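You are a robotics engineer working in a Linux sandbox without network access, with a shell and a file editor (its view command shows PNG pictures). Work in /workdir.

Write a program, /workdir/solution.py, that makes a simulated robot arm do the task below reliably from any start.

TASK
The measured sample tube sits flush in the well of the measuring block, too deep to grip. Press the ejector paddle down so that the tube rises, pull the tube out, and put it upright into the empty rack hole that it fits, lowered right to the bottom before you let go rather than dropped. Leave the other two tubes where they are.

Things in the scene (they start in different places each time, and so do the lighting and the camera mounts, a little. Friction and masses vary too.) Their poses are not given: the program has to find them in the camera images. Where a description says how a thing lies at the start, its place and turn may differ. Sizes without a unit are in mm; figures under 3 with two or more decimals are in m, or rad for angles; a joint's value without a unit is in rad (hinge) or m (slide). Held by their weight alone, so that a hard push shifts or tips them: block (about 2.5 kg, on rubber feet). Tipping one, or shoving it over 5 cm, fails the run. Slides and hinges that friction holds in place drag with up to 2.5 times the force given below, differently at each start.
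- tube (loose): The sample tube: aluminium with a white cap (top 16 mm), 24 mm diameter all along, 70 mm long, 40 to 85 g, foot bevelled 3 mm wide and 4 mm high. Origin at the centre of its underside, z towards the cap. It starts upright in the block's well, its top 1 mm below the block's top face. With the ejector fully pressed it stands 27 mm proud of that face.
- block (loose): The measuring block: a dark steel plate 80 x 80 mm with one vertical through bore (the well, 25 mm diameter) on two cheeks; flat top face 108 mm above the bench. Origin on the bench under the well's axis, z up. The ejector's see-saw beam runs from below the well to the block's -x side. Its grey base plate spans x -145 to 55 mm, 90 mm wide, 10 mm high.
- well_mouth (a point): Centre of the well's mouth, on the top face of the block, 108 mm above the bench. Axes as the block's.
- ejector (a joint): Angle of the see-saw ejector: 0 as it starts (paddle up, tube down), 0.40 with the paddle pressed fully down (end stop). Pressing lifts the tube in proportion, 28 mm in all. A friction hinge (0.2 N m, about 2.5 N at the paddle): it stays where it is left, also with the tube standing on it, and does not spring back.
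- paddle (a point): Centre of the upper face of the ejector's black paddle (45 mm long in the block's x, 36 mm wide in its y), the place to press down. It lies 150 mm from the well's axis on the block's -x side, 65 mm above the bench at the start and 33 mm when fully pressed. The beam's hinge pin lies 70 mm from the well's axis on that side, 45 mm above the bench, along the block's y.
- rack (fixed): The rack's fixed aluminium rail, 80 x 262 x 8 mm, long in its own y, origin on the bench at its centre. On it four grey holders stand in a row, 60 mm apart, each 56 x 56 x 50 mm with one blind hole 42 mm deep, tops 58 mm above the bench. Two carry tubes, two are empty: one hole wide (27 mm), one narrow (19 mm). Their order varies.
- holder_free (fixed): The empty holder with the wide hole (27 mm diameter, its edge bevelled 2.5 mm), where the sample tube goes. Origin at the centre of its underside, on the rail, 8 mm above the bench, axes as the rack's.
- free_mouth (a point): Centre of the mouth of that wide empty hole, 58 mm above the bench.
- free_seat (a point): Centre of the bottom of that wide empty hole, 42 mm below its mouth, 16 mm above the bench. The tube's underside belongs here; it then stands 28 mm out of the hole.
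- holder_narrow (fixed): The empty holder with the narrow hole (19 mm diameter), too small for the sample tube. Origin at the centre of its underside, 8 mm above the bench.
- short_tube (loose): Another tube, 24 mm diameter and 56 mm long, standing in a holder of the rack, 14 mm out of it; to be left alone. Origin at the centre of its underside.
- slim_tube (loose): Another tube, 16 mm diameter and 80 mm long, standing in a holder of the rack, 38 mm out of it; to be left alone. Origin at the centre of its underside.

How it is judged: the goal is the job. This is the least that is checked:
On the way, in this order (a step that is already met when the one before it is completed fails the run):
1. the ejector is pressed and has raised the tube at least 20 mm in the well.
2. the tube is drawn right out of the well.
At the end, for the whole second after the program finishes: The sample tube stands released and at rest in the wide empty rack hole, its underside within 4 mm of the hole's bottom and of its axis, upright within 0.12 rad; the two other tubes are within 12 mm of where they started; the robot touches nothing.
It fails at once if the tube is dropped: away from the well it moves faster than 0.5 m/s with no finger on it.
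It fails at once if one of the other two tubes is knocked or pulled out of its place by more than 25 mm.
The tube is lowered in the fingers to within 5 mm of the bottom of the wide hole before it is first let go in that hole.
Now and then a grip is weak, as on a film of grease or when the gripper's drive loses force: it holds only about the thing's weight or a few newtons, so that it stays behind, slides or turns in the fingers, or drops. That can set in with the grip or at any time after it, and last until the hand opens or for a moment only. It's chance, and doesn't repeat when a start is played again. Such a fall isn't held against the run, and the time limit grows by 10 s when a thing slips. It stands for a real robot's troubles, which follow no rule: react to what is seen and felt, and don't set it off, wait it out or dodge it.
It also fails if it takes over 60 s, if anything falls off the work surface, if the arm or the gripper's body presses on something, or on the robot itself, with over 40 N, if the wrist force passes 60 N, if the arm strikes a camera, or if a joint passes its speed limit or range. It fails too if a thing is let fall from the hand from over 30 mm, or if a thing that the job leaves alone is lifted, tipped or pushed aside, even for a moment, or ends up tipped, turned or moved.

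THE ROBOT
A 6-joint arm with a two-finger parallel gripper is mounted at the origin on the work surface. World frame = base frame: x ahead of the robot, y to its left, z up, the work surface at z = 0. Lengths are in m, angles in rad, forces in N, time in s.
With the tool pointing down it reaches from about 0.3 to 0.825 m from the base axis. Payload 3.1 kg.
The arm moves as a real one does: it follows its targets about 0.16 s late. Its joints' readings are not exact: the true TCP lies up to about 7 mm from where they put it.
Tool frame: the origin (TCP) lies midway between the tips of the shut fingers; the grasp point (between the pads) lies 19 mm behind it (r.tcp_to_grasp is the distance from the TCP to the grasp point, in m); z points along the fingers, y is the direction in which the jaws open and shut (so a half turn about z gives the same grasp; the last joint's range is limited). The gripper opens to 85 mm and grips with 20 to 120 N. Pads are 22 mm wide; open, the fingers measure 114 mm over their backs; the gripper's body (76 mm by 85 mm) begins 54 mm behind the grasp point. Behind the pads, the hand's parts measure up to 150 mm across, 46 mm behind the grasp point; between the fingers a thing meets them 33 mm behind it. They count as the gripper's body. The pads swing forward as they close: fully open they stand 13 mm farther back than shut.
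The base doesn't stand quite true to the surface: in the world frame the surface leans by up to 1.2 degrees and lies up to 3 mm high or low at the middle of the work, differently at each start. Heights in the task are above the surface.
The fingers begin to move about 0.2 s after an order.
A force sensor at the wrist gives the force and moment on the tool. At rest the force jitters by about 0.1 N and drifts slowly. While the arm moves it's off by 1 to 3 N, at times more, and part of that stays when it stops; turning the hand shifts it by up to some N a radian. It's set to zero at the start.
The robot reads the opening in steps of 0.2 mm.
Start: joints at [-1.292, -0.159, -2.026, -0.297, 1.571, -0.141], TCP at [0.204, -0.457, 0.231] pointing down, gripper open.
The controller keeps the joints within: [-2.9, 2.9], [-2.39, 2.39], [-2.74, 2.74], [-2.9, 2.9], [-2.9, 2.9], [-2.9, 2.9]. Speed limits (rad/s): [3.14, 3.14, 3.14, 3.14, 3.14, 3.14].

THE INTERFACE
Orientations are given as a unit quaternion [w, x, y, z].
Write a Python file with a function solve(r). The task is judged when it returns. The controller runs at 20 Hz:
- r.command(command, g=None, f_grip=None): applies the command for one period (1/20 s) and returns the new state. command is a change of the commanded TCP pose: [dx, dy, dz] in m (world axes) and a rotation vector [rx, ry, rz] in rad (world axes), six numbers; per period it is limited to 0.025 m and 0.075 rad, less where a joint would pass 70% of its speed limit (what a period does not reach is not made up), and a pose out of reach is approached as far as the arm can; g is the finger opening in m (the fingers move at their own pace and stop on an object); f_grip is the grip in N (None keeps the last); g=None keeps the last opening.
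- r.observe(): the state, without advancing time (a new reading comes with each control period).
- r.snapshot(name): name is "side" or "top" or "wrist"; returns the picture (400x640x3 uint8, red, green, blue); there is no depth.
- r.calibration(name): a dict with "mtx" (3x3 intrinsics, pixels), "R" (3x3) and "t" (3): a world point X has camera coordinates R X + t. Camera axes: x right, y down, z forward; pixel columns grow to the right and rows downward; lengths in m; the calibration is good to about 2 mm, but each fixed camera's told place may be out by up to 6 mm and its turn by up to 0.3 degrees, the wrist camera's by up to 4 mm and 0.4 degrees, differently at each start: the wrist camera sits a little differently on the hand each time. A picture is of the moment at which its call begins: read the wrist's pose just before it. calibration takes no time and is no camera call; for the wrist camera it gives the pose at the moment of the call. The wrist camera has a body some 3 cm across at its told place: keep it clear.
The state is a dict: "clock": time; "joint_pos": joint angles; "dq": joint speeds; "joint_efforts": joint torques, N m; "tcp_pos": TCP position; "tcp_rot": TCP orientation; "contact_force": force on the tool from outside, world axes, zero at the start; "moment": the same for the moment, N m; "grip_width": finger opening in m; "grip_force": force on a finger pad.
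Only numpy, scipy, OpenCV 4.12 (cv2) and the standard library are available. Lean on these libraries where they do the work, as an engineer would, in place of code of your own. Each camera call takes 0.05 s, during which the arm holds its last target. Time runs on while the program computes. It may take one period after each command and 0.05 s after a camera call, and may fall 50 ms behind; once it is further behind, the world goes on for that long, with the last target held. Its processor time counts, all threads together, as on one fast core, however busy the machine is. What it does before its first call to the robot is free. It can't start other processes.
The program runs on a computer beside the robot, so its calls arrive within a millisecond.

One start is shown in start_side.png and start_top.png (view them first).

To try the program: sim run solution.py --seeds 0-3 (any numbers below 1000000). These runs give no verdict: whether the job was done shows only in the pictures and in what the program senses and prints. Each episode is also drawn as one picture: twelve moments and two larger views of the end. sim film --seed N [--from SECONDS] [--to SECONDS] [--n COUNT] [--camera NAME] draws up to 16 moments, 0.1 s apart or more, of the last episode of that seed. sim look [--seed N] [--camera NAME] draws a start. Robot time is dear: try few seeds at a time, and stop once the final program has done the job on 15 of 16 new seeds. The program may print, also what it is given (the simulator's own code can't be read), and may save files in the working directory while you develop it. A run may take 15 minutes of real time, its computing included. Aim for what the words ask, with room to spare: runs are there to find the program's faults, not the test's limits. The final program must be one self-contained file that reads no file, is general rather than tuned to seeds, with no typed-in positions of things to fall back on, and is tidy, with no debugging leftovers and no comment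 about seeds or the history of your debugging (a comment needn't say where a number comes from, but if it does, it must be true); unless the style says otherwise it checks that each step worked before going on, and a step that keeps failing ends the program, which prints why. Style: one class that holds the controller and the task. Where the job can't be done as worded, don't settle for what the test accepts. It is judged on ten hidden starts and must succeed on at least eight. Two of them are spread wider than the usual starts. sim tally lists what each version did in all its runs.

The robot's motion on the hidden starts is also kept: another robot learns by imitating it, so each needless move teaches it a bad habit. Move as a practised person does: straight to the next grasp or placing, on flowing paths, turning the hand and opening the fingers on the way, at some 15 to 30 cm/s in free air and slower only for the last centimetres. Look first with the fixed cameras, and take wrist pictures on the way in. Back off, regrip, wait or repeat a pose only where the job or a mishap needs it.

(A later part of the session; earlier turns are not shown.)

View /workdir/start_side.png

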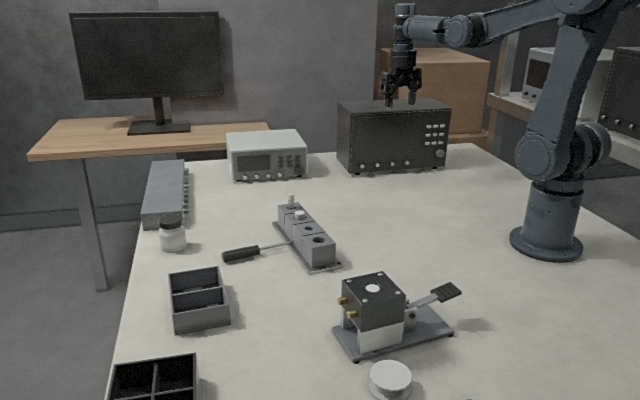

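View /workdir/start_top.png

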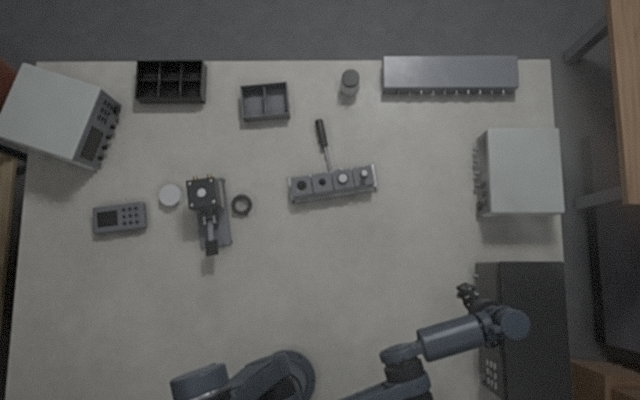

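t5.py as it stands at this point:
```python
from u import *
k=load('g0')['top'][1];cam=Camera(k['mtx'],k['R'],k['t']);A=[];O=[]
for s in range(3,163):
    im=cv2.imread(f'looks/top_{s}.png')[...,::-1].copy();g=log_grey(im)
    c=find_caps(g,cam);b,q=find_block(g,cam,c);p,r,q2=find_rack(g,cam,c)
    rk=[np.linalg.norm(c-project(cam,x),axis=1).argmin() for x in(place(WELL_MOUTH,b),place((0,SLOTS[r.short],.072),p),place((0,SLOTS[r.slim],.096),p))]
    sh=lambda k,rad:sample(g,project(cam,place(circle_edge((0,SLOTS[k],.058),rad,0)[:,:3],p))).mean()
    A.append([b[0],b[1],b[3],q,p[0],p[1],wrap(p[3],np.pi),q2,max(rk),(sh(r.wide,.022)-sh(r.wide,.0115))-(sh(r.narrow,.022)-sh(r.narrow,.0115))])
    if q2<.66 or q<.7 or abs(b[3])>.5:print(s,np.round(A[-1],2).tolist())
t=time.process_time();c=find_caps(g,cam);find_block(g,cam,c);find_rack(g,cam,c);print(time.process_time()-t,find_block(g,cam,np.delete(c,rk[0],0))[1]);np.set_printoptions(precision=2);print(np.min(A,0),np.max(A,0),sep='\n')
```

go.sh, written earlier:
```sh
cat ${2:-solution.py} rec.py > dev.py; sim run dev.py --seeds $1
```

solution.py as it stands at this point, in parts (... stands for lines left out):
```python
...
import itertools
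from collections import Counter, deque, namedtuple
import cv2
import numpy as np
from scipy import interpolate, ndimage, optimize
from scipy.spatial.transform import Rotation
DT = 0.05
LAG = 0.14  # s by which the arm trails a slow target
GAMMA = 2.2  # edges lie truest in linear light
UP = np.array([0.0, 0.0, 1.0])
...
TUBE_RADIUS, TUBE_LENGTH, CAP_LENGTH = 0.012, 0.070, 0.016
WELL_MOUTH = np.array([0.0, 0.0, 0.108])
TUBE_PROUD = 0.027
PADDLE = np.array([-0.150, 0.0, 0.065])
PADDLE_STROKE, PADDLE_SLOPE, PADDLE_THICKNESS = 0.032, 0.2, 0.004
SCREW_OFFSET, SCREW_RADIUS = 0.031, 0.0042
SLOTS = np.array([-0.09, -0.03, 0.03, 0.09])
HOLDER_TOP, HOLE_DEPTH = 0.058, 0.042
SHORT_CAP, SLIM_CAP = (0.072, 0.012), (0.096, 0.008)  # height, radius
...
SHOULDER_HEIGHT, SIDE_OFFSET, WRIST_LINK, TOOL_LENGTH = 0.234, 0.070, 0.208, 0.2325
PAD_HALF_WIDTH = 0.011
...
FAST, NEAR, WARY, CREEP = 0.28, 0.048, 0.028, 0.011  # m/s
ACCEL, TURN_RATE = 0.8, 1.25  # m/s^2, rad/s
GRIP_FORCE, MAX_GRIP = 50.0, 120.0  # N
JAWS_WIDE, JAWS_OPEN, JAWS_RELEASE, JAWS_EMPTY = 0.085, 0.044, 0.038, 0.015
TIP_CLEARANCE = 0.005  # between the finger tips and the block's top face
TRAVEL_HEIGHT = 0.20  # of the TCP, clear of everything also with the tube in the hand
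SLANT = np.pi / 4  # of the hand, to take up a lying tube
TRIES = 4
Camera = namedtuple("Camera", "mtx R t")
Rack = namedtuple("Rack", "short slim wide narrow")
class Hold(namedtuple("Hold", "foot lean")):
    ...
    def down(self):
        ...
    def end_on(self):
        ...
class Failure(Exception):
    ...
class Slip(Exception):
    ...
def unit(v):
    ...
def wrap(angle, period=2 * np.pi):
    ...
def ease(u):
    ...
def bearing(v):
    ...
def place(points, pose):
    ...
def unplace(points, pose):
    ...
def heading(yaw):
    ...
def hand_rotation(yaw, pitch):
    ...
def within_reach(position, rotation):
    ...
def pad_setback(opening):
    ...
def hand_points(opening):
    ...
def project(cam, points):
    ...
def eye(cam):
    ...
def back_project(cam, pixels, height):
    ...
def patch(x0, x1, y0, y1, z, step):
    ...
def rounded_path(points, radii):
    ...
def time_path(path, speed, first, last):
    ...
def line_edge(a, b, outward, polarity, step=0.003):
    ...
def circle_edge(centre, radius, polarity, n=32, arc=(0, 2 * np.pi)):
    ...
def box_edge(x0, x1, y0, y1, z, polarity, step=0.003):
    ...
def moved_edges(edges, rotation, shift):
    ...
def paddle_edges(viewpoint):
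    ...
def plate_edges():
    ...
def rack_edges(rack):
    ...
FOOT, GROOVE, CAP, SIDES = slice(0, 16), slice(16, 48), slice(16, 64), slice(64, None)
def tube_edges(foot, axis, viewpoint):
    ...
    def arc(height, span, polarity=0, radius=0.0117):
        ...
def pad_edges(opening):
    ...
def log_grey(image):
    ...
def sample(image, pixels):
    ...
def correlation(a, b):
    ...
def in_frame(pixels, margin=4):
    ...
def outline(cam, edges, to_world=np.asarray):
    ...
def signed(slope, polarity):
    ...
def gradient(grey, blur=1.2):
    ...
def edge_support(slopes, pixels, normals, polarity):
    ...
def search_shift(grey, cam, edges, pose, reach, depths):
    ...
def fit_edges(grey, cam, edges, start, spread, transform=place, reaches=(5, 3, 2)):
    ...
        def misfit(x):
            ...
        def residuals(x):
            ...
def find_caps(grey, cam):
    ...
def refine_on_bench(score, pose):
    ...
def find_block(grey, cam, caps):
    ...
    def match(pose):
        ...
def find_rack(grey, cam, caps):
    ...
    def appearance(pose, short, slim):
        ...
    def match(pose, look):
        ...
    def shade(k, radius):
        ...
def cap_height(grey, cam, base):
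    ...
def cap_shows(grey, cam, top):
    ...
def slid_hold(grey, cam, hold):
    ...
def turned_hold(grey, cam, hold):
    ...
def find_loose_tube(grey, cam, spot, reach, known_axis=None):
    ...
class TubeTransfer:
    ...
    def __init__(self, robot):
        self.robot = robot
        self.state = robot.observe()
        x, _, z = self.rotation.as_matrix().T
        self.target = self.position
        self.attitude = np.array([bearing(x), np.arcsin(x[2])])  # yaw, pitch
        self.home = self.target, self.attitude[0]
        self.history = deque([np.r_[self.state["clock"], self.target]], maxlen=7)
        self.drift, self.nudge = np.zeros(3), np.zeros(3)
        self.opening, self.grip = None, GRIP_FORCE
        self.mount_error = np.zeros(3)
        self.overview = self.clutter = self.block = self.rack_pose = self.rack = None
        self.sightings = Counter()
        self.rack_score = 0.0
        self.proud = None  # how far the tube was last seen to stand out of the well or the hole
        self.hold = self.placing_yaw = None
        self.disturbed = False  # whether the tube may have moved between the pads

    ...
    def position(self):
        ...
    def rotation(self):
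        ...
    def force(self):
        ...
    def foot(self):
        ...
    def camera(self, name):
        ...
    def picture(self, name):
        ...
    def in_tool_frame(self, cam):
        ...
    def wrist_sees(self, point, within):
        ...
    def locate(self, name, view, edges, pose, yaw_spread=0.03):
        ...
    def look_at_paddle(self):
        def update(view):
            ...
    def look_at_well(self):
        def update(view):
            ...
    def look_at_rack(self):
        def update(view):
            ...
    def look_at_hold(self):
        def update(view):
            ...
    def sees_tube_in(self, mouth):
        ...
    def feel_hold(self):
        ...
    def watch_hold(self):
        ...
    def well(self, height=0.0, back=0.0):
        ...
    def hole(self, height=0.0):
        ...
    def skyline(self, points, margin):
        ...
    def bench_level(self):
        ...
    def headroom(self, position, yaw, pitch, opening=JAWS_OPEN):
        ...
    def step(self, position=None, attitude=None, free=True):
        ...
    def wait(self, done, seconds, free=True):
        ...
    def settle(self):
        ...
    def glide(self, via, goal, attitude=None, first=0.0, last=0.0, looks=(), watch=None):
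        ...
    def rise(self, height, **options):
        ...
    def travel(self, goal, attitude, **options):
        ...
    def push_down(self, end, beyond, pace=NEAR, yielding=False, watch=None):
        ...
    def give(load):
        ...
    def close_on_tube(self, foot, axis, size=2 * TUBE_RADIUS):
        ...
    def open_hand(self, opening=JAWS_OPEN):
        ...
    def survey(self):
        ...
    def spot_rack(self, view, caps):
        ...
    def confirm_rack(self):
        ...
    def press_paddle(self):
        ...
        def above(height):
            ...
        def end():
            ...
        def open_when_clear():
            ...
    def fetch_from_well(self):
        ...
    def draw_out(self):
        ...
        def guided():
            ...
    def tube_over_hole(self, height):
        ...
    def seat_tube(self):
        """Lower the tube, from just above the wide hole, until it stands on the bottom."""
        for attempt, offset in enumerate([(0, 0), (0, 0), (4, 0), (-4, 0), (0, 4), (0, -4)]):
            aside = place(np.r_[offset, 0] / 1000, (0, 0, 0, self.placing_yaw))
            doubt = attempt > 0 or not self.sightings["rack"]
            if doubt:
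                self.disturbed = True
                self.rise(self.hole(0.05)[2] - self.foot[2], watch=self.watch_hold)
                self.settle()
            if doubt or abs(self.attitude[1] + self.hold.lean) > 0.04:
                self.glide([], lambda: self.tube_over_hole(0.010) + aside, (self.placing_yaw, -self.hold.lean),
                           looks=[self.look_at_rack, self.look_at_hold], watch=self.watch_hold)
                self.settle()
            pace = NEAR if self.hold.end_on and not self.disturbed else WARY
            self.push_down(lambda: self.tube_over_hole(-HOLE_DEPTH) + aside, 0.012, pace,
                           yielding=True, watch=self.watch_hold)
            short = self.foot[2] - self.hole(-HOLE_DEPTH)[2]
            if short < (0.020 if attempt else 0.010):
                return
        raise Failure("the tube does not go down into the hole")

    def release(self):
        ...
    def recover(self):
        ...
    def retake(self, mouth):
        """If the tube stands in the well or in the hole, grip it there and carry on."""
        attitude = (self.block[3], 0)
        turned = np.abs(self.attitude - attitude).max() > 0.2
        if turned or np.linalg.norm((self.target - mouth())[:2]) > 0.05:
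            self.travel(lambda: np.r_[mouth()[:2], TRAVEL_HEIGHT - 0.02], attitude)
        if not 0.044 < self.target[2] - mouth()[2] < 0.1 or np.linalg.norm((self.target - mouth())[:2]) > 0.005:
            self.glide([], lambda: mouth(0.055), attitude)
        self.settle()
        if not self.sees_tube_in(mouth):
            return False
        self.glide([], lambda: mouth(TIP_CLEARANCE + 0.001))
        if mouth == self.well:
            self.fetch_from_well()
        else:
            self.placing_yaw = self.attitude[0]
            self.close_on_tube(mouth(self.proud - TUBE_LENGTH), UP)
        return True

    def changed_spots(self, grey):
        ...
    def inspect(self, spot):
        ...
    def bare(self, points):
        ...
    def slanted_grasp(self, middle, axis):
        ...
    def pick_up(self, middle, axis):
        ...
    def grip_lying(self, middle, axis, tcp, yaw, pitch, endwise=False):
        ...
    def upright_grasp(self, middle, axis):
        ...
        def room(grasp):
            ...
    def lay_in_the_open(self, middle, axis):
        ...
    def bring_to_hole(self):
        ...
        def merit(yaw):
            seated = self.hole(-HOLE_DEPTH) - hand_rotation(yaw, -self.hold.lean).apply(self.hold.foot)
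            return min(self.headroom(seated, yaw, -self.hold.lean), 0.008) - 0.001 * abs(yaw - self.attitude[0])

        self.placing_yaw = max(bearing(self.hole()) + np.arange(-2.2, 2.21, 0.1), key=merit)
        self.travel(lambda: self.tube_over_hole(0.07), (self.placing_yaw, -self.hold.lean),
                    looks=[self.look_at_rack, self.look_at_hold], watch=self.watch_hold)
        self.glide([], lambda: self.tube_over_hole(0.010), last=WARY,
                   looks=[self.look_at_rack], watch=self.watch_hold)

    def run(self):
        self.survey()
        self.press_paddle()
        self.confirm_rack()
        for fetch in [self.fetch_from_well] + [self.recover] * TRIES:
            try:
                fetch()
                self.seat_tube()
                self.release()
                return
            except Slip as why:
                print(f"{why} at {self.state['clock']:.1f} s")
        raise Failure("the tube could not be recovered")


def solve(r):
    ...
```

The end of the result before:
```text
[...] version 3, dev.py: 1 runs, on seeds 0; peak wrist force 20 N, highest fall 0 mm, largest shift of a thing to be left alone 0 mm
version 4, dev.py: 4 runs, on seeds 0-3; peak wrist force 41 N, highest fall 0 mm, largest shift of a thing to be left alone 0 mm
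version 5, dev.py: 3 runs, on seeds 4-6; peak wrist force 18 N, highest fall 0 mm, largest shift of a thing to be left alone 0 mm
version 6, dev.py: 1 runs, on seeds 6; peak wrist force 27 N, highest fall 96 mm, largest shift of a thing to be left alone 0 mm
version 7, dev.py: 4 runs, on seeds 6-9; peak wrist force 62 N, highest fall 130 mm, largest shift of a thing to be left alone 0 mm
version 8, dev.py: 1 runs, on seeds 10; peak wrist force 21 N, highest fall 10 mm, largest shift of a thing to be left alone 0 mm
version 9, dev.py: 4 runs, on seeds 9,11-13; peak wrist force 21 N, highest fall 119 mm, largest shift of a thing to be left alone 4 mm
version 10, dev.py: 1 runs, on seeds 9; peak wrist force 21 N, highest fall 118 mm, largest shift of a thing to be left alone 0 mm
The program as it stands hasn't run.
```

```bash
cd /workdir && sed -n 720,885p solution.py
```

```bash
cd /workdir && cat u.py; time python3 t5.py; ls; ls data | wc -l
```

```text
        """Flow past the corners in via, each (point, rounding), to goal().

        The goal is followed as pictures improve it, and the hand turns to attitude on the way.
        Each of looks returns what to do with a wrist picture if it wants one. watch is called
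        every period, and ends the move by returning True."""
        planned = goal()
        path = rounded_path([self.target, *(p for p, _ in via), planned], [r for _, r in via])
        times = time_path(path, FAST, first, last)
        yaw0, pitch0 = self.attitude
        yaw1, pitch1 = self.attitude if attitude is None else attitude
        # A slanted hand straightens while it swivels, which keeps the wrist off the bench.
        swivels = abs(yaw1 - yaw0) > 0.2
        sweep = np.hypot(yaw1 - yaw0, 2 * max(abs(pitch0), abs(pitch1)) if swivels else pitch1 - pitch0)
        times *= max(1, 1.5 * sweep / TURN_RATE / (0.8 * times[-1]))
        t, lead, shift, since_look = 0.0, np.zeros(3), np.zeros(3), 2
        while t < times[-1]:
            updates = [u for u in (look() for look in looks) if u] if since_look >= 3 else []
            # A picture costs a period, which the steps before and after it make up.
            t += DT * (1.5 if updates or since_look == 0 else 1)
            lead += 0.5 * (goal() - planned - lead)
            shift += 0.5 * (lead - shift)
            u = t / (0.8 * times[-1])
            leave, arrive = (ease(2 * u), ease(2 * u - 1)) if swivels else (ease(u), ease(u))
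            self.step(np.array([np.interp(t, times, c) for c in path.T]) + shift,
                      np.array([yaw0 + (yaw1 - yaw0) * ease(u), pitch0 * (1 - leave) + pitch1 * arrive]))
            since_look += 1
            if updates:
                view, since_look = self.picture("wrist"), 0
                for update in updates:
                    update(view)
            if watch and watch():
                return

    def rise(self, height, **options):
        goal = self.target + height * UP
        self.glide([], lambda: goal, **options)

    def travel(self, goal, attitude, **options):
        """Up clear of everything, then across to a high goal(), turning the hand, and stop."""
        low = self.target[2] < TRAVEL_HEIGHT - 0.05
        if low:
            self.rise(TRAVEL_HEIGHT - 0.04 - self.target[2], last=0.08, watch=options.get("watch"))
        middle = (self.target + goal()) / 2
        via = [(np.r_[middle[:2], max(middle[2], TRAVEL_HEIGHT) + 0.03], 0.3)]
        far = bool(np.linalg.norm(goal() - self.target) > 0.08)
        self.glide(via * far, goal, attitude, first=0.08 * low, **options)
        self.settle()

    def push_down(self, end, beyond, pace=NEAR, yielding=False, watch=None):
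        """Lower the hand until it meets a stop, expected with the TCP at end().

        Returns whether a stop was felt. A yielding hand gives way to sideways loads."""
        zero, loads, speed = self.force, deque([0.0], maxlen=6), pace
        while self.position[2] > end()[2] - beyond:
            load = self.force - zero
            left = min(self.target[2] + 0.002, self.position[2] - speed * LAG) - end()[2]
            if load[2] > (min(np.median(loads) + 3.5, 15) if left < 0.004 else 15):
                self.step(self.target + (speed * LAG + 0.002) * UP, free=False)
                return True
            loads.append(load[2])
            loaded = max(loads) > 3 or np.hypot(*load[:2]) > 2.5
            side = np.clip(0.3 * (end() - self.target), -0.001, 0.001) * (not yielding and not loaded)
            if yielding:
                side = self.give(load)
            speed = np.clip(9 * (left - 0.001), CREEP, pace)
            self.step(self.target + np.r_[side[:2], -speed * DT], free=not loaded)
            if watch:
                watch()
        return False

    @staticmethod
    def give(load):
        """A small sideways step that relieves a sideways load."""
        load = load * [1, 1, 0]
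        return unit(load) * np.clip((np.linalg.norm(load) - 2.5) * 7e-5, 0, 0.0005)

    def close_on_tube(self, foot, axis, size=2 * TUBE_RADIUS):
        """Grip the tube where it has that size, letting it centre the hand."""
        self.opening, self.grip, self.disturbed = 0.0, GRIP_FORCE, False
        for _ in range(4):
            self.step()
        zero = self.force
        for _ in range(8):
            self.step(self.target + self.give(self.force - zero), free=False)
            if self.state["grip_force"] > 0.8 * GRIP_FORCE:
                break
        if abs(self.state["grip_width"] - size) > 0.007:
            raise Slip("the fingers did not close on the tube")
        to_tool = self.rotation.inv()
        down = to_tool.apply(-axis)
        self.hold = Hold(to_tool.apply(foot - self.position) * [1, 0, 1], np.arctan2(down[0], down[2]))

    def open_hand(self, opening=JAWS_OPEN):
        self.opening, self.grip, self.hold = opening, GRIP_FORCE, None
        if not self.wait(lambda: self.state["grip_width"] > opening - 0.01, 2, free=False):
            raise Failure("the fingers do not open")

    # -- the steps of the job

    def survey(self):
        """Find the block and the rack from above, and the wrist camera's true place on the hand."""
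        grey, cam = self.picture("wrist")
        cam, pads = self.in_tool_frame(cam), pad_edges(self.state["grip_width"])
        start = search_shift(grey, cam, pads, np.zeros(4), 0.01, (-0.003, 0.003))
        seen, share = fit_edges(grey, cam, pads, start, (0.01, 0.01, 0.01, 0.005), reaches=(8, 5, 3, 2))
        if share > 0.7:
            self.mount_error = seen[:3]
        for _ in range(TRIES):
            self.overview = self.picture("top")
            caps = find_caps(*self.overview)
            self.block, score = find_block(*self.overview, caps)
            if score > 0.6:
                return self.spot_rack(self.overview, caps)
        raise Failure("the block is not in the top picture")

    def spot_rack(self, view, caps):
        pose, rack, score = find_rack(*view, caps)
        if score > self.rack_score:
            self.rack_pose, self.rack, self.rack_score = pose, rack, score

    def confirm_rack(self):
        """Look for the rack again if the arm, at its start, left it in doubt."""
        if self.rack_score < 0.6:
            view = self.picture("top")
            self.spot_rack(view, find_caps(*view))
        if self.rack_score < 0.5:
            raise Failure("the rack is not in the top picture")

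    def press_paddle(self):
        """Push the paddle to its end stop with the shut fingers, then come over to the tube."""
        touched = []

        def above(height):
            return place(PADDLE + height * UP, self.block)

        def end():
            if not touched and self.state["grip_force"] > 0.5:
                touched.append(self.position[2])
            stop = above(-PADDLE_STROKE)
            return np.r_[stop[:2], max([stop[2]] + [z - PADDLE_STROKE + 0.001 for z in touched])]

        def open_when_clear():
            if self.position[2] > pressed + 0.003:
                self.opening = JAWS_OPEN

        self.opening = 0.0
        self.glide([(above(0.125), 0.12)], lambda: above(0.010), (self.block[3], 0),
                   last=NEAR, looks=[self.look_at_paddle])
        if self.push_down(end, 0.012) and touched and touched[0] - self.position[2] > 0.026:
            self.block[2] = self.position[2] - (PADDLE[2] - PADDLE_STROKE)
        pressed, self.proud = self.position[2], None
        self.glide([(np.r_[self.target[:2], self.well()[2]], 0.05), (self.well(0.07, 0.09), 0.05),
                    (self.well(0.07), 0.055)], lambda: self.well(TIP_CLEARANCE), first=NEAR,
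                   looks=[self.look_at_well], watch=open_when_clear)

    def fetch_from_well(self):
        """From beside the raised tube: grip it, draw it out and carry it to the wide hole."""
        for _ in range(TRIES):
            if not (self.sightings["plate"] or self.sightings["paddle"]):
                raise Slip("the wrist camera does not find the block")
            if self.proud is None or self.proud > 0.021:
                break
            self.rise(0.06)
            self.press_paddle()
        else:
            raise Failure("pressing the paddle does not raise the tube")
```

```text
import pickle,time,glob
from solution import *
np.set_printoptions(suppress=True,linewidth=200,precision=1)
def load(t):return pickle.load(open(f'data/{t}.pkl','rb'))
def rot(s):return Rotation.from_quat(s['tcp_rot'],scalar_first=True)
def mk(s,k,me=np.zeros(3)):return Camera(k['mtx'],k['R'],k['t']+k['R']@rot(s).apply(me))
def show(im,u,box=(200,140),f=3,c=None):
    c=u.mean(0).round().astype(int) if c is None else np.array(c)
    w,h=box;c=np.clip(c,0,(639,399))
    o=cv2.getRectSubPix(im[...,::-1].copy(),(w+1,h+1),(float(c[0]),float(c[1])));o=cv2.resize(o,None,fx=f,fy=f,interpolation=cv2.INTER_CUBIC)
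    for p in ((u-c+[w/2,h/2]+.5)*f-.5).round().astype(int):cv2.circle(o,tuple(p),1,(0,0,255),-1)
    return o
def sheet(O,n=3,name='m.png'):
    O=list(O)
    while len(O)%n:O.append(O[0]*0)
    cv2.imwrite(name,np.vstack([np.hstack(O[i:i+n]) for i in range(0,len(O),n)]))
4 [0.55, 0.26, -0.03, 0.68, 0.59, -0.26, -0.08, 0.77, 8.0, 0.27]
11 [0.67, 0.15, -0.33, 0.68, 0.55, -0.28, -0.07, 0.75, 6.0, 0.41]
16 [0.61, 0.21, -0.09, 0.65, 0.46, -0.39, -0.18, 0.71, 10.0, 0.65]
25 [0.65, 0.07, 0.35, 0.65, 0.53, -0.34, -0.04, 0.74, 20.0, 0.31]
55 [0.66, 0.18, -0.23, 0.64, 0.52, -0.39, -0.12, 0.73, 5.0, 0.33]
58 [0.5, 0.22, 0.01, 0.65, 0.47, -0.27, 0.07, 0.85, 3.0, 0.24]
73 [0.67, 0.2, 0.31, 0.69, 0.6, -0.25, -0.27, 0.71, 23.0, 0.52]
75 [0.61, 0.09, -0.26, 0.7, 0.59, -0.32, 0.24, 0.74, 23.0, 0.42]
102 [0.62, 0.16, -0.24, 0.67, 0.39, -0.27, 0.11, 0.72, 9.0, 0.41]
133 [0.66, 0.03, -0.32, 0.51, 0.45, -0.28, -0.15, 0.8, 2.0, 0.29]
156 [0.68, 0.03, -0.2, 0.69, 0.51, -0.21, 0.0, 0.73, 19.0, 0.51]
159 [0.61, 0.16, -0.2, 0.65, 0.44, -0.22, 0.11, 0.73, 19.0, 0.45]
161 [0.62, 0.21, 0.28, 0.67, 0.59, -0.19, 0.21, 0.73, 11.0, 0.53]
0.14876801000000128 0.4101951965208306
[ 0.5   0.   -0.36  0.51  0.38 -0.4  -0.33  0.68  2.    0.11]
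[ 0.74  0.34  0.35  0.95  0.66 -0.11  0.3   0.86 26.    0.65]
d1.py
d2.py
data
dev.py
drop.py
edges.py
ex.py
go.sh
grab.py
j1.pkl
looks
m.png
m2.png
m3.png
mis.py
pics
rec.py
solution.py
start_side.png
start_top.png
t1.py
t10.py
t11.py
t12.py
t13.py
t14.py
t15.py
t16.py
t17.py
t18.py
t2.py
t3.py
t4.py
t5.py
t6.py
t7.py
t8.py
t9.py
top.py
u.py
v.py
v2.py
w.py
z.png
21

real	0m25.371s
user	0m25.566s
sys	0m0.460s
```

```bash
cd /workdir && cat > t19.py <<'E'
from u import *
k=load('g0')['top'][1];cam=Camera(k['mtx'],k['R'],k['t']);O=[]
for s in (133,55,16,58,25,159,74,3):
    im=cv2.imread(f'looks/top_{s}.png')[...,::-1].copy();g=log_grey(im)
    c=find_caps(g,cam);b,q=find_block(g,cam,c)
    P=np.array([(x,y,0) for x in(-.031,.031) for y in(-.031,.031)]+[(0,0,0)])+WELL_MOUTH
    u=project(cam,place(np.vstack([P,PADDLE]),b))
    O.append(show(im,u,(100,100),4));print(s,q)
sheet(O,4)
E
python3 t19.py
```

View /workdir/m.png

```text
133 0.5059045829498999
55 0.644938385223846
16 0.6537117695424471
58 0.6487676601188064
25 0.652317458420776
159 0.650619065874971
74 0.8265273427262869
3 0.7967858732144872
```

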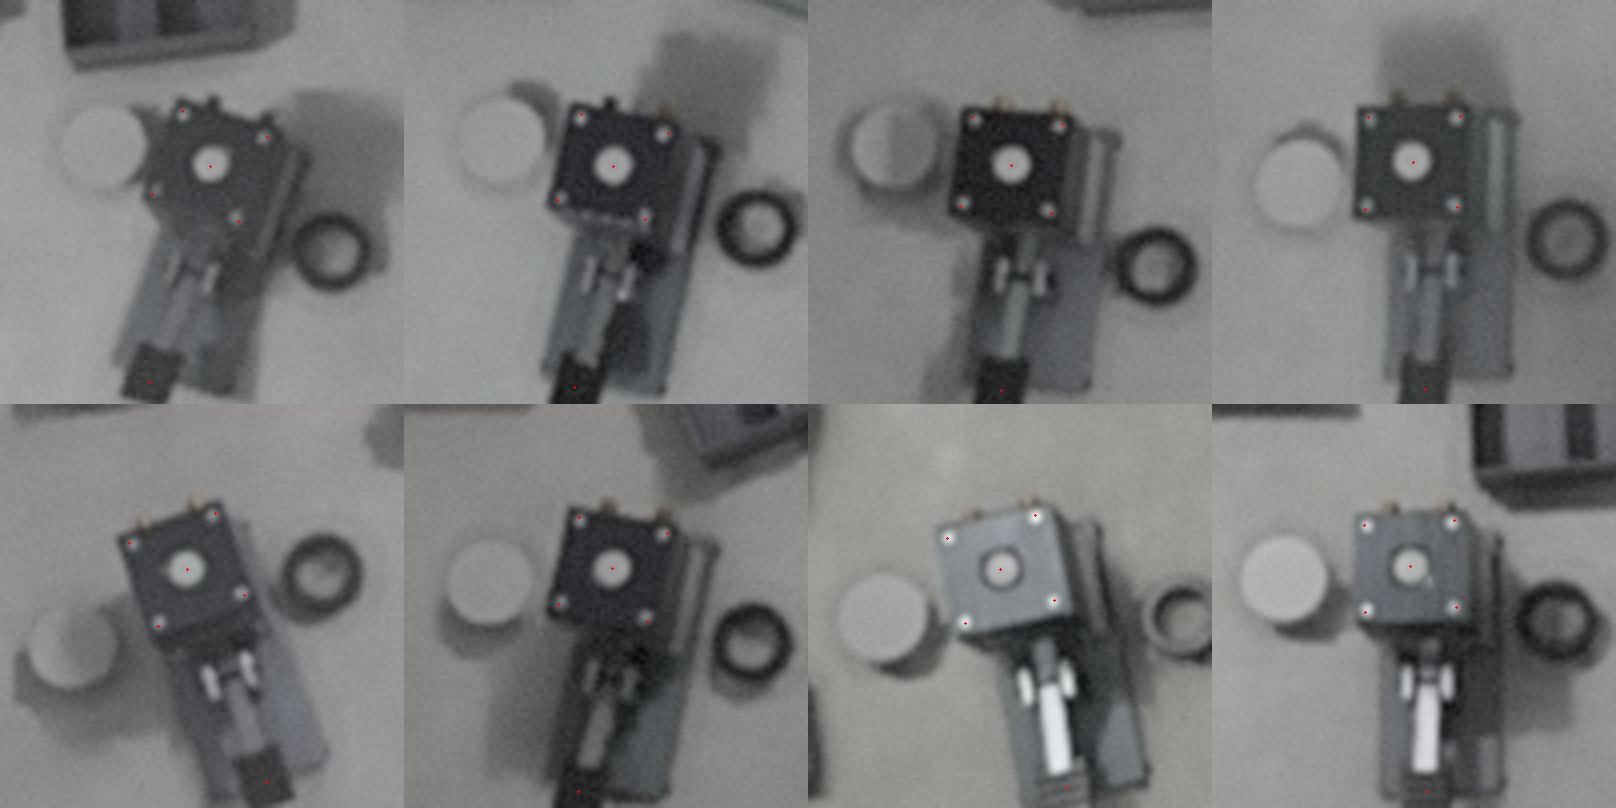

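```bash
cd /workdir && sed -i 's/            if score > 0.6:\n                return self.spot/X/' solution.py && python3 - <<'E'
s=open('solution.py').read()
s=s.replace("""            if score > 0.6:
                return self.spot_rack""","""            if score > 0.48:
                return self.spot_rack""")
open('solution.py','w').write(s)
E
awk 'length>110{print FILENAME":"FNR": "length}' solution.py; python3 -m pyflakes solution.py 2>&1 | head; 
python3 - <<'E'
import re,collections
s=open('/workdir/solution.py').read()
c=collections.Counter(re.findall(r'[A-Za-z_]\w*',s))
names=set(re.findall(r'def (\w+)',s))|set(re.findall(r'\b[A-Z][A-Z_]{2,}\b',s))|set(re.findall(r'self\.(\w+)',s))
print([n for n in names if c[n]<2])
E
cat drop.py mis.py; sh go.sh 133,74 | uniq -f1
```

```text
solution.py:927: 111
solution.py:975: 112
solution.py:1128: 112
['MORPH_ELLIPSE', '__init__', 'solve', 'MORPH_TOPHAT']

_feel=TubeTransfer.feel_hold
def _f(self):
    if not hasattr(self,'dropped') and np.linalg.norm((self.position-self.well())[:2])>0.02+0.2*(self.block[0]*1e4%1):
        self.dropped=1;self.opening=.04;self.n=0
    if getattr(self,'dropped',0)==1:
        if self.state['grip_width']>.026:self.dropped=2;raise Slip('forced')
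        return True
    return _feel(self)
TubeTransfer.feel_hold=_f

_feel=TubeTransfer.feel_hold
def _f(self):
    st=getattr(self,'stage',0);up=self.target[2]-self.well()[2]
    if st==0 and up>.02:self.stage=1;print('fake weak');return False
    if st==1 and self.state['grip_force']>30 and up<.008 and getattr(self,'reopened',0):self.stage=2;self.opening=.03;return True
    if st==2:
        if up>.04:self.stage=3;self.opening=0;raise Slip('forced stay')
        return True
    if st==3 and self.foot[2]<self.hole(-.012)[2] and np.linalg.norm((self.foot-self.hole())[:2])<.02:self.stage=4;self.opening=.03;return True
    if st==4:
        if self.state['grip_width']>.025:self.stage=5;raise Slip('forced in hole')
        return True
    return _feel(self)
_oh=TubeTransfer.open_hand
def _o2(self,*a):self.reopened=1;_oh(self,*a)
TubeTransfer.feel_hold=_f;TubeTransfer.open_hand=_o2
seed 133: ran (12.6 s, 0.1 s of it while the program computed)
  peaks (forces smoothed over 0.04 s; joint_speed as a share of its limit): {'wrist_N': 19.77, 'joint_speed': 0.31}
  printed:
    0.05 survey ([0.7, -0.6, -0.1], [0.68, 0.07, 0.0, -0.32], [0.47, -0.25, 0.0, 2.99], 0.81)
    4.35 push_down (True, [1.3, -0.8, -0.1])
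    6.40 close_on_tube ([-0.4, 0.9, 47.2], np.float64(0.028999999999999998), {'paddle': 3, 'plate': 3})
    10.35 push_down (True, [1.3, -0.2, 2.4])
    10.35 seat_tube ([1.2, -0.3, 2.4], [-0.4, 0.0, 47.2], -0.0, {'paddle': 3, 'plate': 3, 'rack': 3})
    11.25 release OK
    TAG 807893 T 11.25
seed 74: ran (14.0 s, 0.1 s of it while the program computed)
  peaks (forces smoothed over 0.04 s; joint_speed as a share of its limit): {'wrist_N': 15.38, 'joint_speed': 0.34}
  printed:
    0.05 survey ([-0.3, -0.2, 3.7], [0.62, 0.31, 0.0, 0.27], [0.55, -0.2, 0.0, -2.85], 0.73)
    4.80 push_down (True, [1.7, -1.2, -0.6])
    6.70 close_on_tube ([-1.8, 0.1, 48.8], np.float64(0.0295), {'paddle': 3, 'plate': 3})
    11.75 push_down (True, [0.9, -0.3, -2.4])
    11.75 seat_tube ([0.8, -0.4, -2.4], [-1.7, 0.0, 44.8], -0.01, {'paddle': 3, 'plate': 3, 'rack': 2})
    12.65 release OK
    TAG 825884 T 12.65
seed 74 drawn, picture: /workdir/pics/film_25_74.png
seed 133 drawn, picture: /workdir/pics/film_25_133.png
2 run
```

```bash
cd /workdir && cat solution.py mis.py > d2.py; cat solution.py drop.py > d1.py; sh go.sh 14 d2.py | uniq -f1; sh go.sh 15,16 d1.py | uniq -f1
```

View /workdir/pics/film_25_74.png

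```text
seed 14: ran (17.29 s, 0.09 s of it while the program computed)
  peaks (forces smoothed over 0.04 s; joint_speed as a share of its limit): {'wrist_N': 18.1, 'joint_speed': 0.3}
  printed:
    0.05 survey ([-3.8, 0.4, 0.2], [0.57, 0.28, 0.0, -0.01], [0.56, -0.26, 0.0, 3.0], 0.72)
    4.74 push_down (True, [0.6, -0.3, -0.2])
    6.64 close_on_tube ([-0.5, 0.6, 47.0], np.float64(0.0275), {'paddle': 3, 'plate': 3})
    fake weak
    6.84 feel_hold (49, [21.7])
    7.49 close_on_tube ([-0.3, 0.8, 47.5], np.float64(0.0275), {'paddle': 3, 'plate': 3})
    forced stay at 7.8 s
    9.34 close_on_tube ([0.1, 0.4, 49.1], np.float64(0.027), {'paddle': 3, 'plate': 4})
    12.14 retake (True, np.float64(0.027))
    forced in hole at 13.0 s
    14.94 close_on_tube ([-0.1, -0.1, 50.2], np.float64(0.026500000000000003), {'paddle': 3, 'plate': 4, 'rack': 4})
    14.94 retake (True, np.float64(0.026500000000000003))
    15.04 push_down (True, [0.2, -0.1, -1.6])
    15.04 seat_tube ([0.2, -0.1, -1.6], [-0.1, -0.0, 50.2], -0.0, {'paddle': 3, 'plate': 4, 'rack': 4})
    15.94 release OK
    TAG 797553 T 15.9417
seed 14 drawn, picture: /workdir/pics/film_26_14.png
1 run
seed 15: ran (43.42 s, 0.77 s of it while the program computed)
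  peaks (forces smoothed over 0.04 s; joint_speed as a share of its limit): {'wrist_N': 21.24, 'joint_speed': 0.42}
  printed:
    0.05 survey ([-1.4, -4.1, -1.5], [0.67, 0.24, 0.0, -0.05], [0.52, -0.12, 0.0, -0.02], 0.83)
    4.90 push_down (True, [1.5, 0.2, -0.8])
    6.80 close_on_tube ([-1.4, -0.3, 50.4], np.float64(0.0275), {'paddle': 3, 'plate': 3})
    forced at 8.1 s
    13.60 inspect ([534.4, 72.0, 9.1], ([549.4, 66.0, 21.1], [-809.0, -587.8, 0.0]))
    18.16 push_down (True, [0.2, 0.4, -2.4])
    18.61 close_on_tube ([35.2, 0.8, -13.6], np.float64(0.0275), {'paddle': 3, 'plate': 3})
    22.76 push_down (True, [-0.2, 0.4, -1.2])
    23.06 lay_in_the_open [660.0, 60.0, 9.1]
    26.31 inspect ([660.0, 60.0, 9.1], ([660.0, 60.0, 21.1], [104.5, -994.5, 0.0]))
    33.57 push_down (True, [0.2, -0.3, -4.8])
    34.02 close_on_tube ([43.8, -1.2, 36.7], np.float64(0.0275), {'paddle': 3, 'plate': 3})
    37.77 bring_to_hole [ 1.64144694 -0.7781279 ]
    40.02 push_down (True, [1.7, -1.8, -1.2])
    40.02 seat_tube ([1.3, -2.1, -1.2], [43.8, -0.0, 36.7], 0.78, {'paddle': 3, 'plate': 3, 'rack': 7})
    42.07 release OK
    TAG 845742 T 42.0667
seed 16: ran (30.57 s, 0.42 s of it while the program computed)
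  peaks (forces smoothed over 0.04 s; joint_speed as a share of its limit): {'wrist_N': 22.3, 'joint_speed': 0.37}
  printed:
    0.05 survey ([-4.2, -1.1, -1.0], [0.62, 0.24, 0.0, -0.11], [0.46, -0.37, 0.0, 2.95], 0.72)
    4.76 push_down (True, [1.4, -0.2, -0.4])
    6.76 close_on_tube ([-0.3, 0.6, 46.3], np.float64(0.026000000000000002), {'paddle': 3, 'plate': 2})
    forced at 8.0 s
    13.51 inspect ([573.0, 12.6, 6.9], ([582.0, 8.1, 18.9], [-104.5, -994.5, 0.0]))
    20.43 push_down (True, [0.2, 1.0, -1.8])
    20.88 close_on_tube ([43.2, 0.2, 35.7], np.float64(0.026000000000000002), {'paddle': 3, 'plate': 2})
    24.73 bring_to_hole [ 1.19917829 -0.78223922]
    27.18 push_down (True, [0.5, -4.4, -2.0])
    27.18 seat_tube ([0.3, -4.5, -2.0], [43.2, 0.0, 35.7], 0.78, {'paddle': 3, 'plate': 2, 'rack': 4})
    29.23 release OK
    TAG 816889 T 29.225
seed 15 drawn, picture: /workdir/pics/film_28_15.png
seed 16 drawn, picture: /workdir/pics/film_28_16.png
2 run
```

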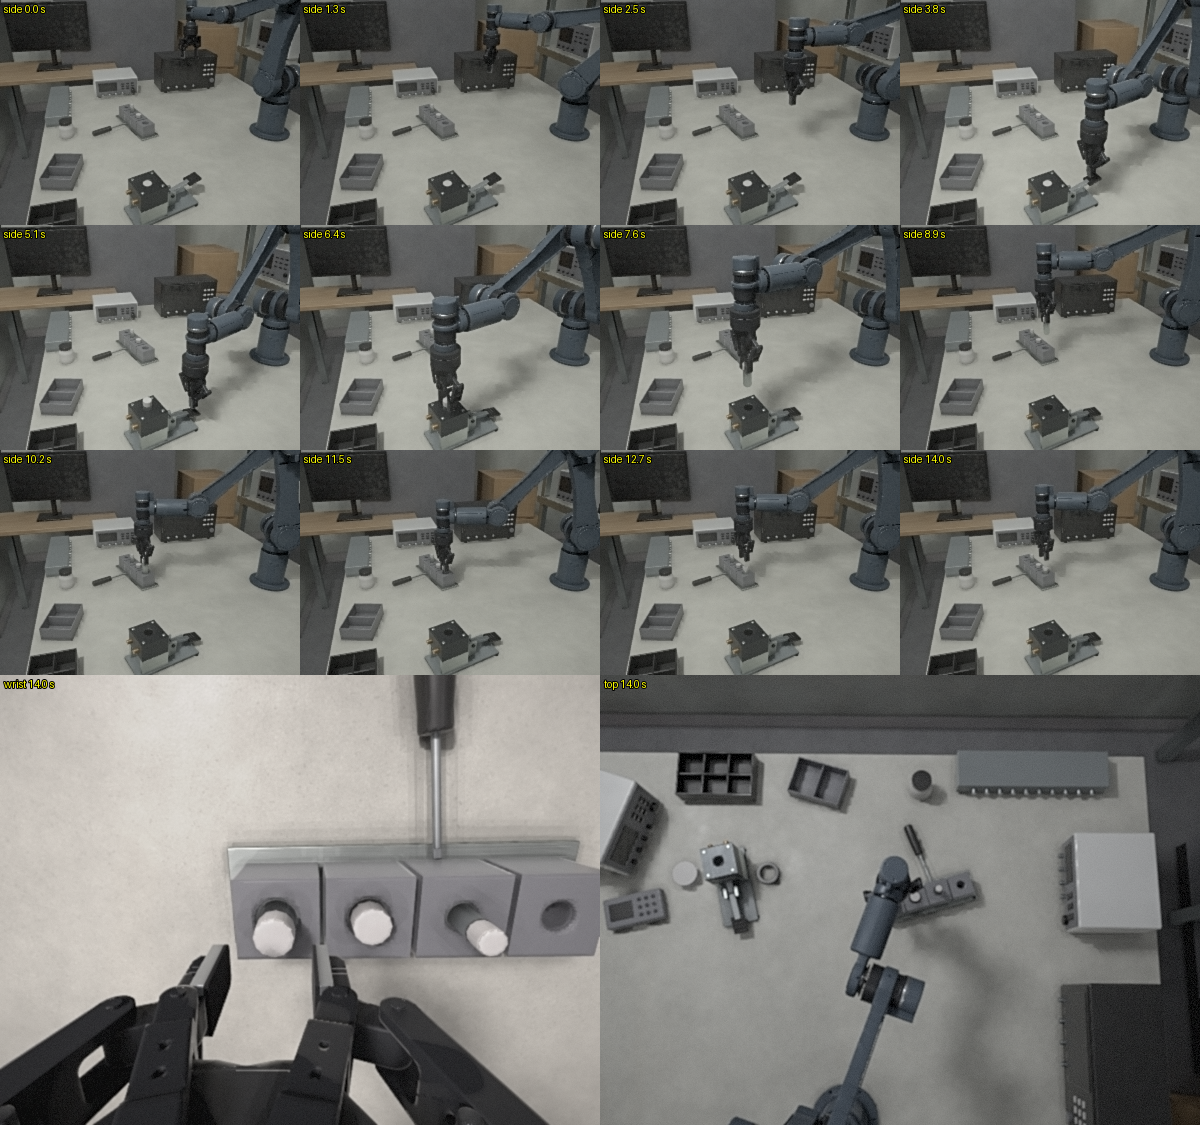

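```bash
cd /workdir && python3 - <<'E'
s=open('solution.py').read()
def rep(a,b):
    global s
    assert s.count(a)==1,a
    s=s.replace(a,b)
rep("""                self.glide([], lambda: self.tube_over_hole(0.010) + aside, (self.placing_yaw, -self.hold.lean),
                           looks=[self.look_at_rack, self.look_at_hold], watch=self.watch_hold)
""","""                self.glide([], lambda: self.tube_over_hole(0.010) + aside,
                           (self.placing_yaw, -self.hold.lean),
                           looks=[self.look_at_rack, self.look_at_hold], watch=self.watch_hold)
""")
rep("""        if not 0.044 < self.target[2] - mouth()[2] < 0.1 or np.linalg.norm((self.target - mouth())[:2]) > 0.005:
""","""        offset = self.target - mouth()
        if not 0.044 < offset[2] < 0.1 or np.linalg.norm(offset[:2]) > 0.005:
""")
rep("""            return min(self.headroom(seated, yaw, -self.hold.lean), 0.008) - 0.001 * abs(yaw - self.attitude[0])
""","""            room = min(self.headroom(seated, yaw, -self.hold.lean), 0.008)
            return room - 0.001 * abs(yaw - self.attitude[0])
""")
rep("""                self.release()
                return
""","""                self.release()
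                print(f"done: the tube is seen {1000 * self.proud:.0f} mm out of the wide hole")
                return
""")
rep("""        self.home = self.target, self.attitude[0]
""","""        self.home = self.target, self.attitude[0]  # position and yaw at the start
""")
rep("""    def run(self):
""","""    # -- the whole job

    def run(self):
""")
open('solution.py','w').write(s)
E
python3 - <<'E'
from u import *
for t in('r825884','r807893'):
    L=load(t)['L'];T=np.array([l[0]['clock'] for l in L]);P=np.array([l[0]['tcp_pos'] for l in L])
    v=np.linalg.norm(np.diff(P,axis=0),axis=1)/np.diff(T)
    print(' '.join('%.1f:%d'%(a,b*100) for a,b in zip(T[1::3],v[::3])))
E
```

```text
0.3:0 0.5:5 0.6:17 0.8:26 0.9:27 1.1:28 1.2:28 1.4:28 1.5:28 1.6:28 1.8:28 1.9:27 2.1:28 2.2:27 2.4:27 2.5:27 2.7:27 2.9:29 3.0:32 3.2:28 3.5:19 3.6:12 3.8:7 4.0:5 4.1:5 4.2:5 4.4:4 4.5:2 4.7:1 4.8:0 5.0:6 5.2:17 5.3:26 5.5:27 5.6:27 5.8:21 6.0:16 6.2:19 6.3:6 6.5:2 6.7:3 6.8:0 7.0:2 7.1:17 7.2:13 7.4:15 7.5:18 7.7:28 7.8:30 8.0:25 8.2:28 8.3:28 8.4:28 8.6:28 8.8:27 8.9:27 9.1:15 9.3:13 9.4:6 9.6:4 9.8:3 9.9:2 10.1:2 10.2:2 10.3:2 10.5:2 10.7:2 10.8:2 10.9:2 11.1:2 11.2:2 11.4:1 11.6:1 11.7:0 11.8:0 12.0:2 12.2:1 12.3:5 12.4:16 12.6:11
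0.3:0 0.5:4 0.6:19 0.8:26 0.9:27 1.1:28 1.2:28 1.4:28 1.5:28 1.6:28 1.8:28 1.9:27 2.1:27 2.2:27 2.4:27 2.6:27 2.8:27 3.0:26 3.1:17 3.3:7 3.5:7 3.6:4 3.8:5 3.9:4 4.0:4 4.2:2 4.3:0 4.5:2 4.7:12 4.8:25 5.0:26 5.1:31 5.3:26 5.5:21 5.7:16 5.8:11 6.0:3 6.2:2 6.3:0 6.5:0 6.6:0 6.8:13 6.9:15 7.0:15 7.2:25 7.3:25 7.5:27 7.7:28 7.8:28 8.0:28 8.1:28 8.3:29 8.4:30 8.7:23 8.8:16 9.1:20 9.2:8 9.3:6 9.5:5 9.7:5 9.8:4 9.9:4 10.1:4 10.2:1 10.4:0 10.6:0 10.7:0 10.8:3 11.0:15 11.2:14
```

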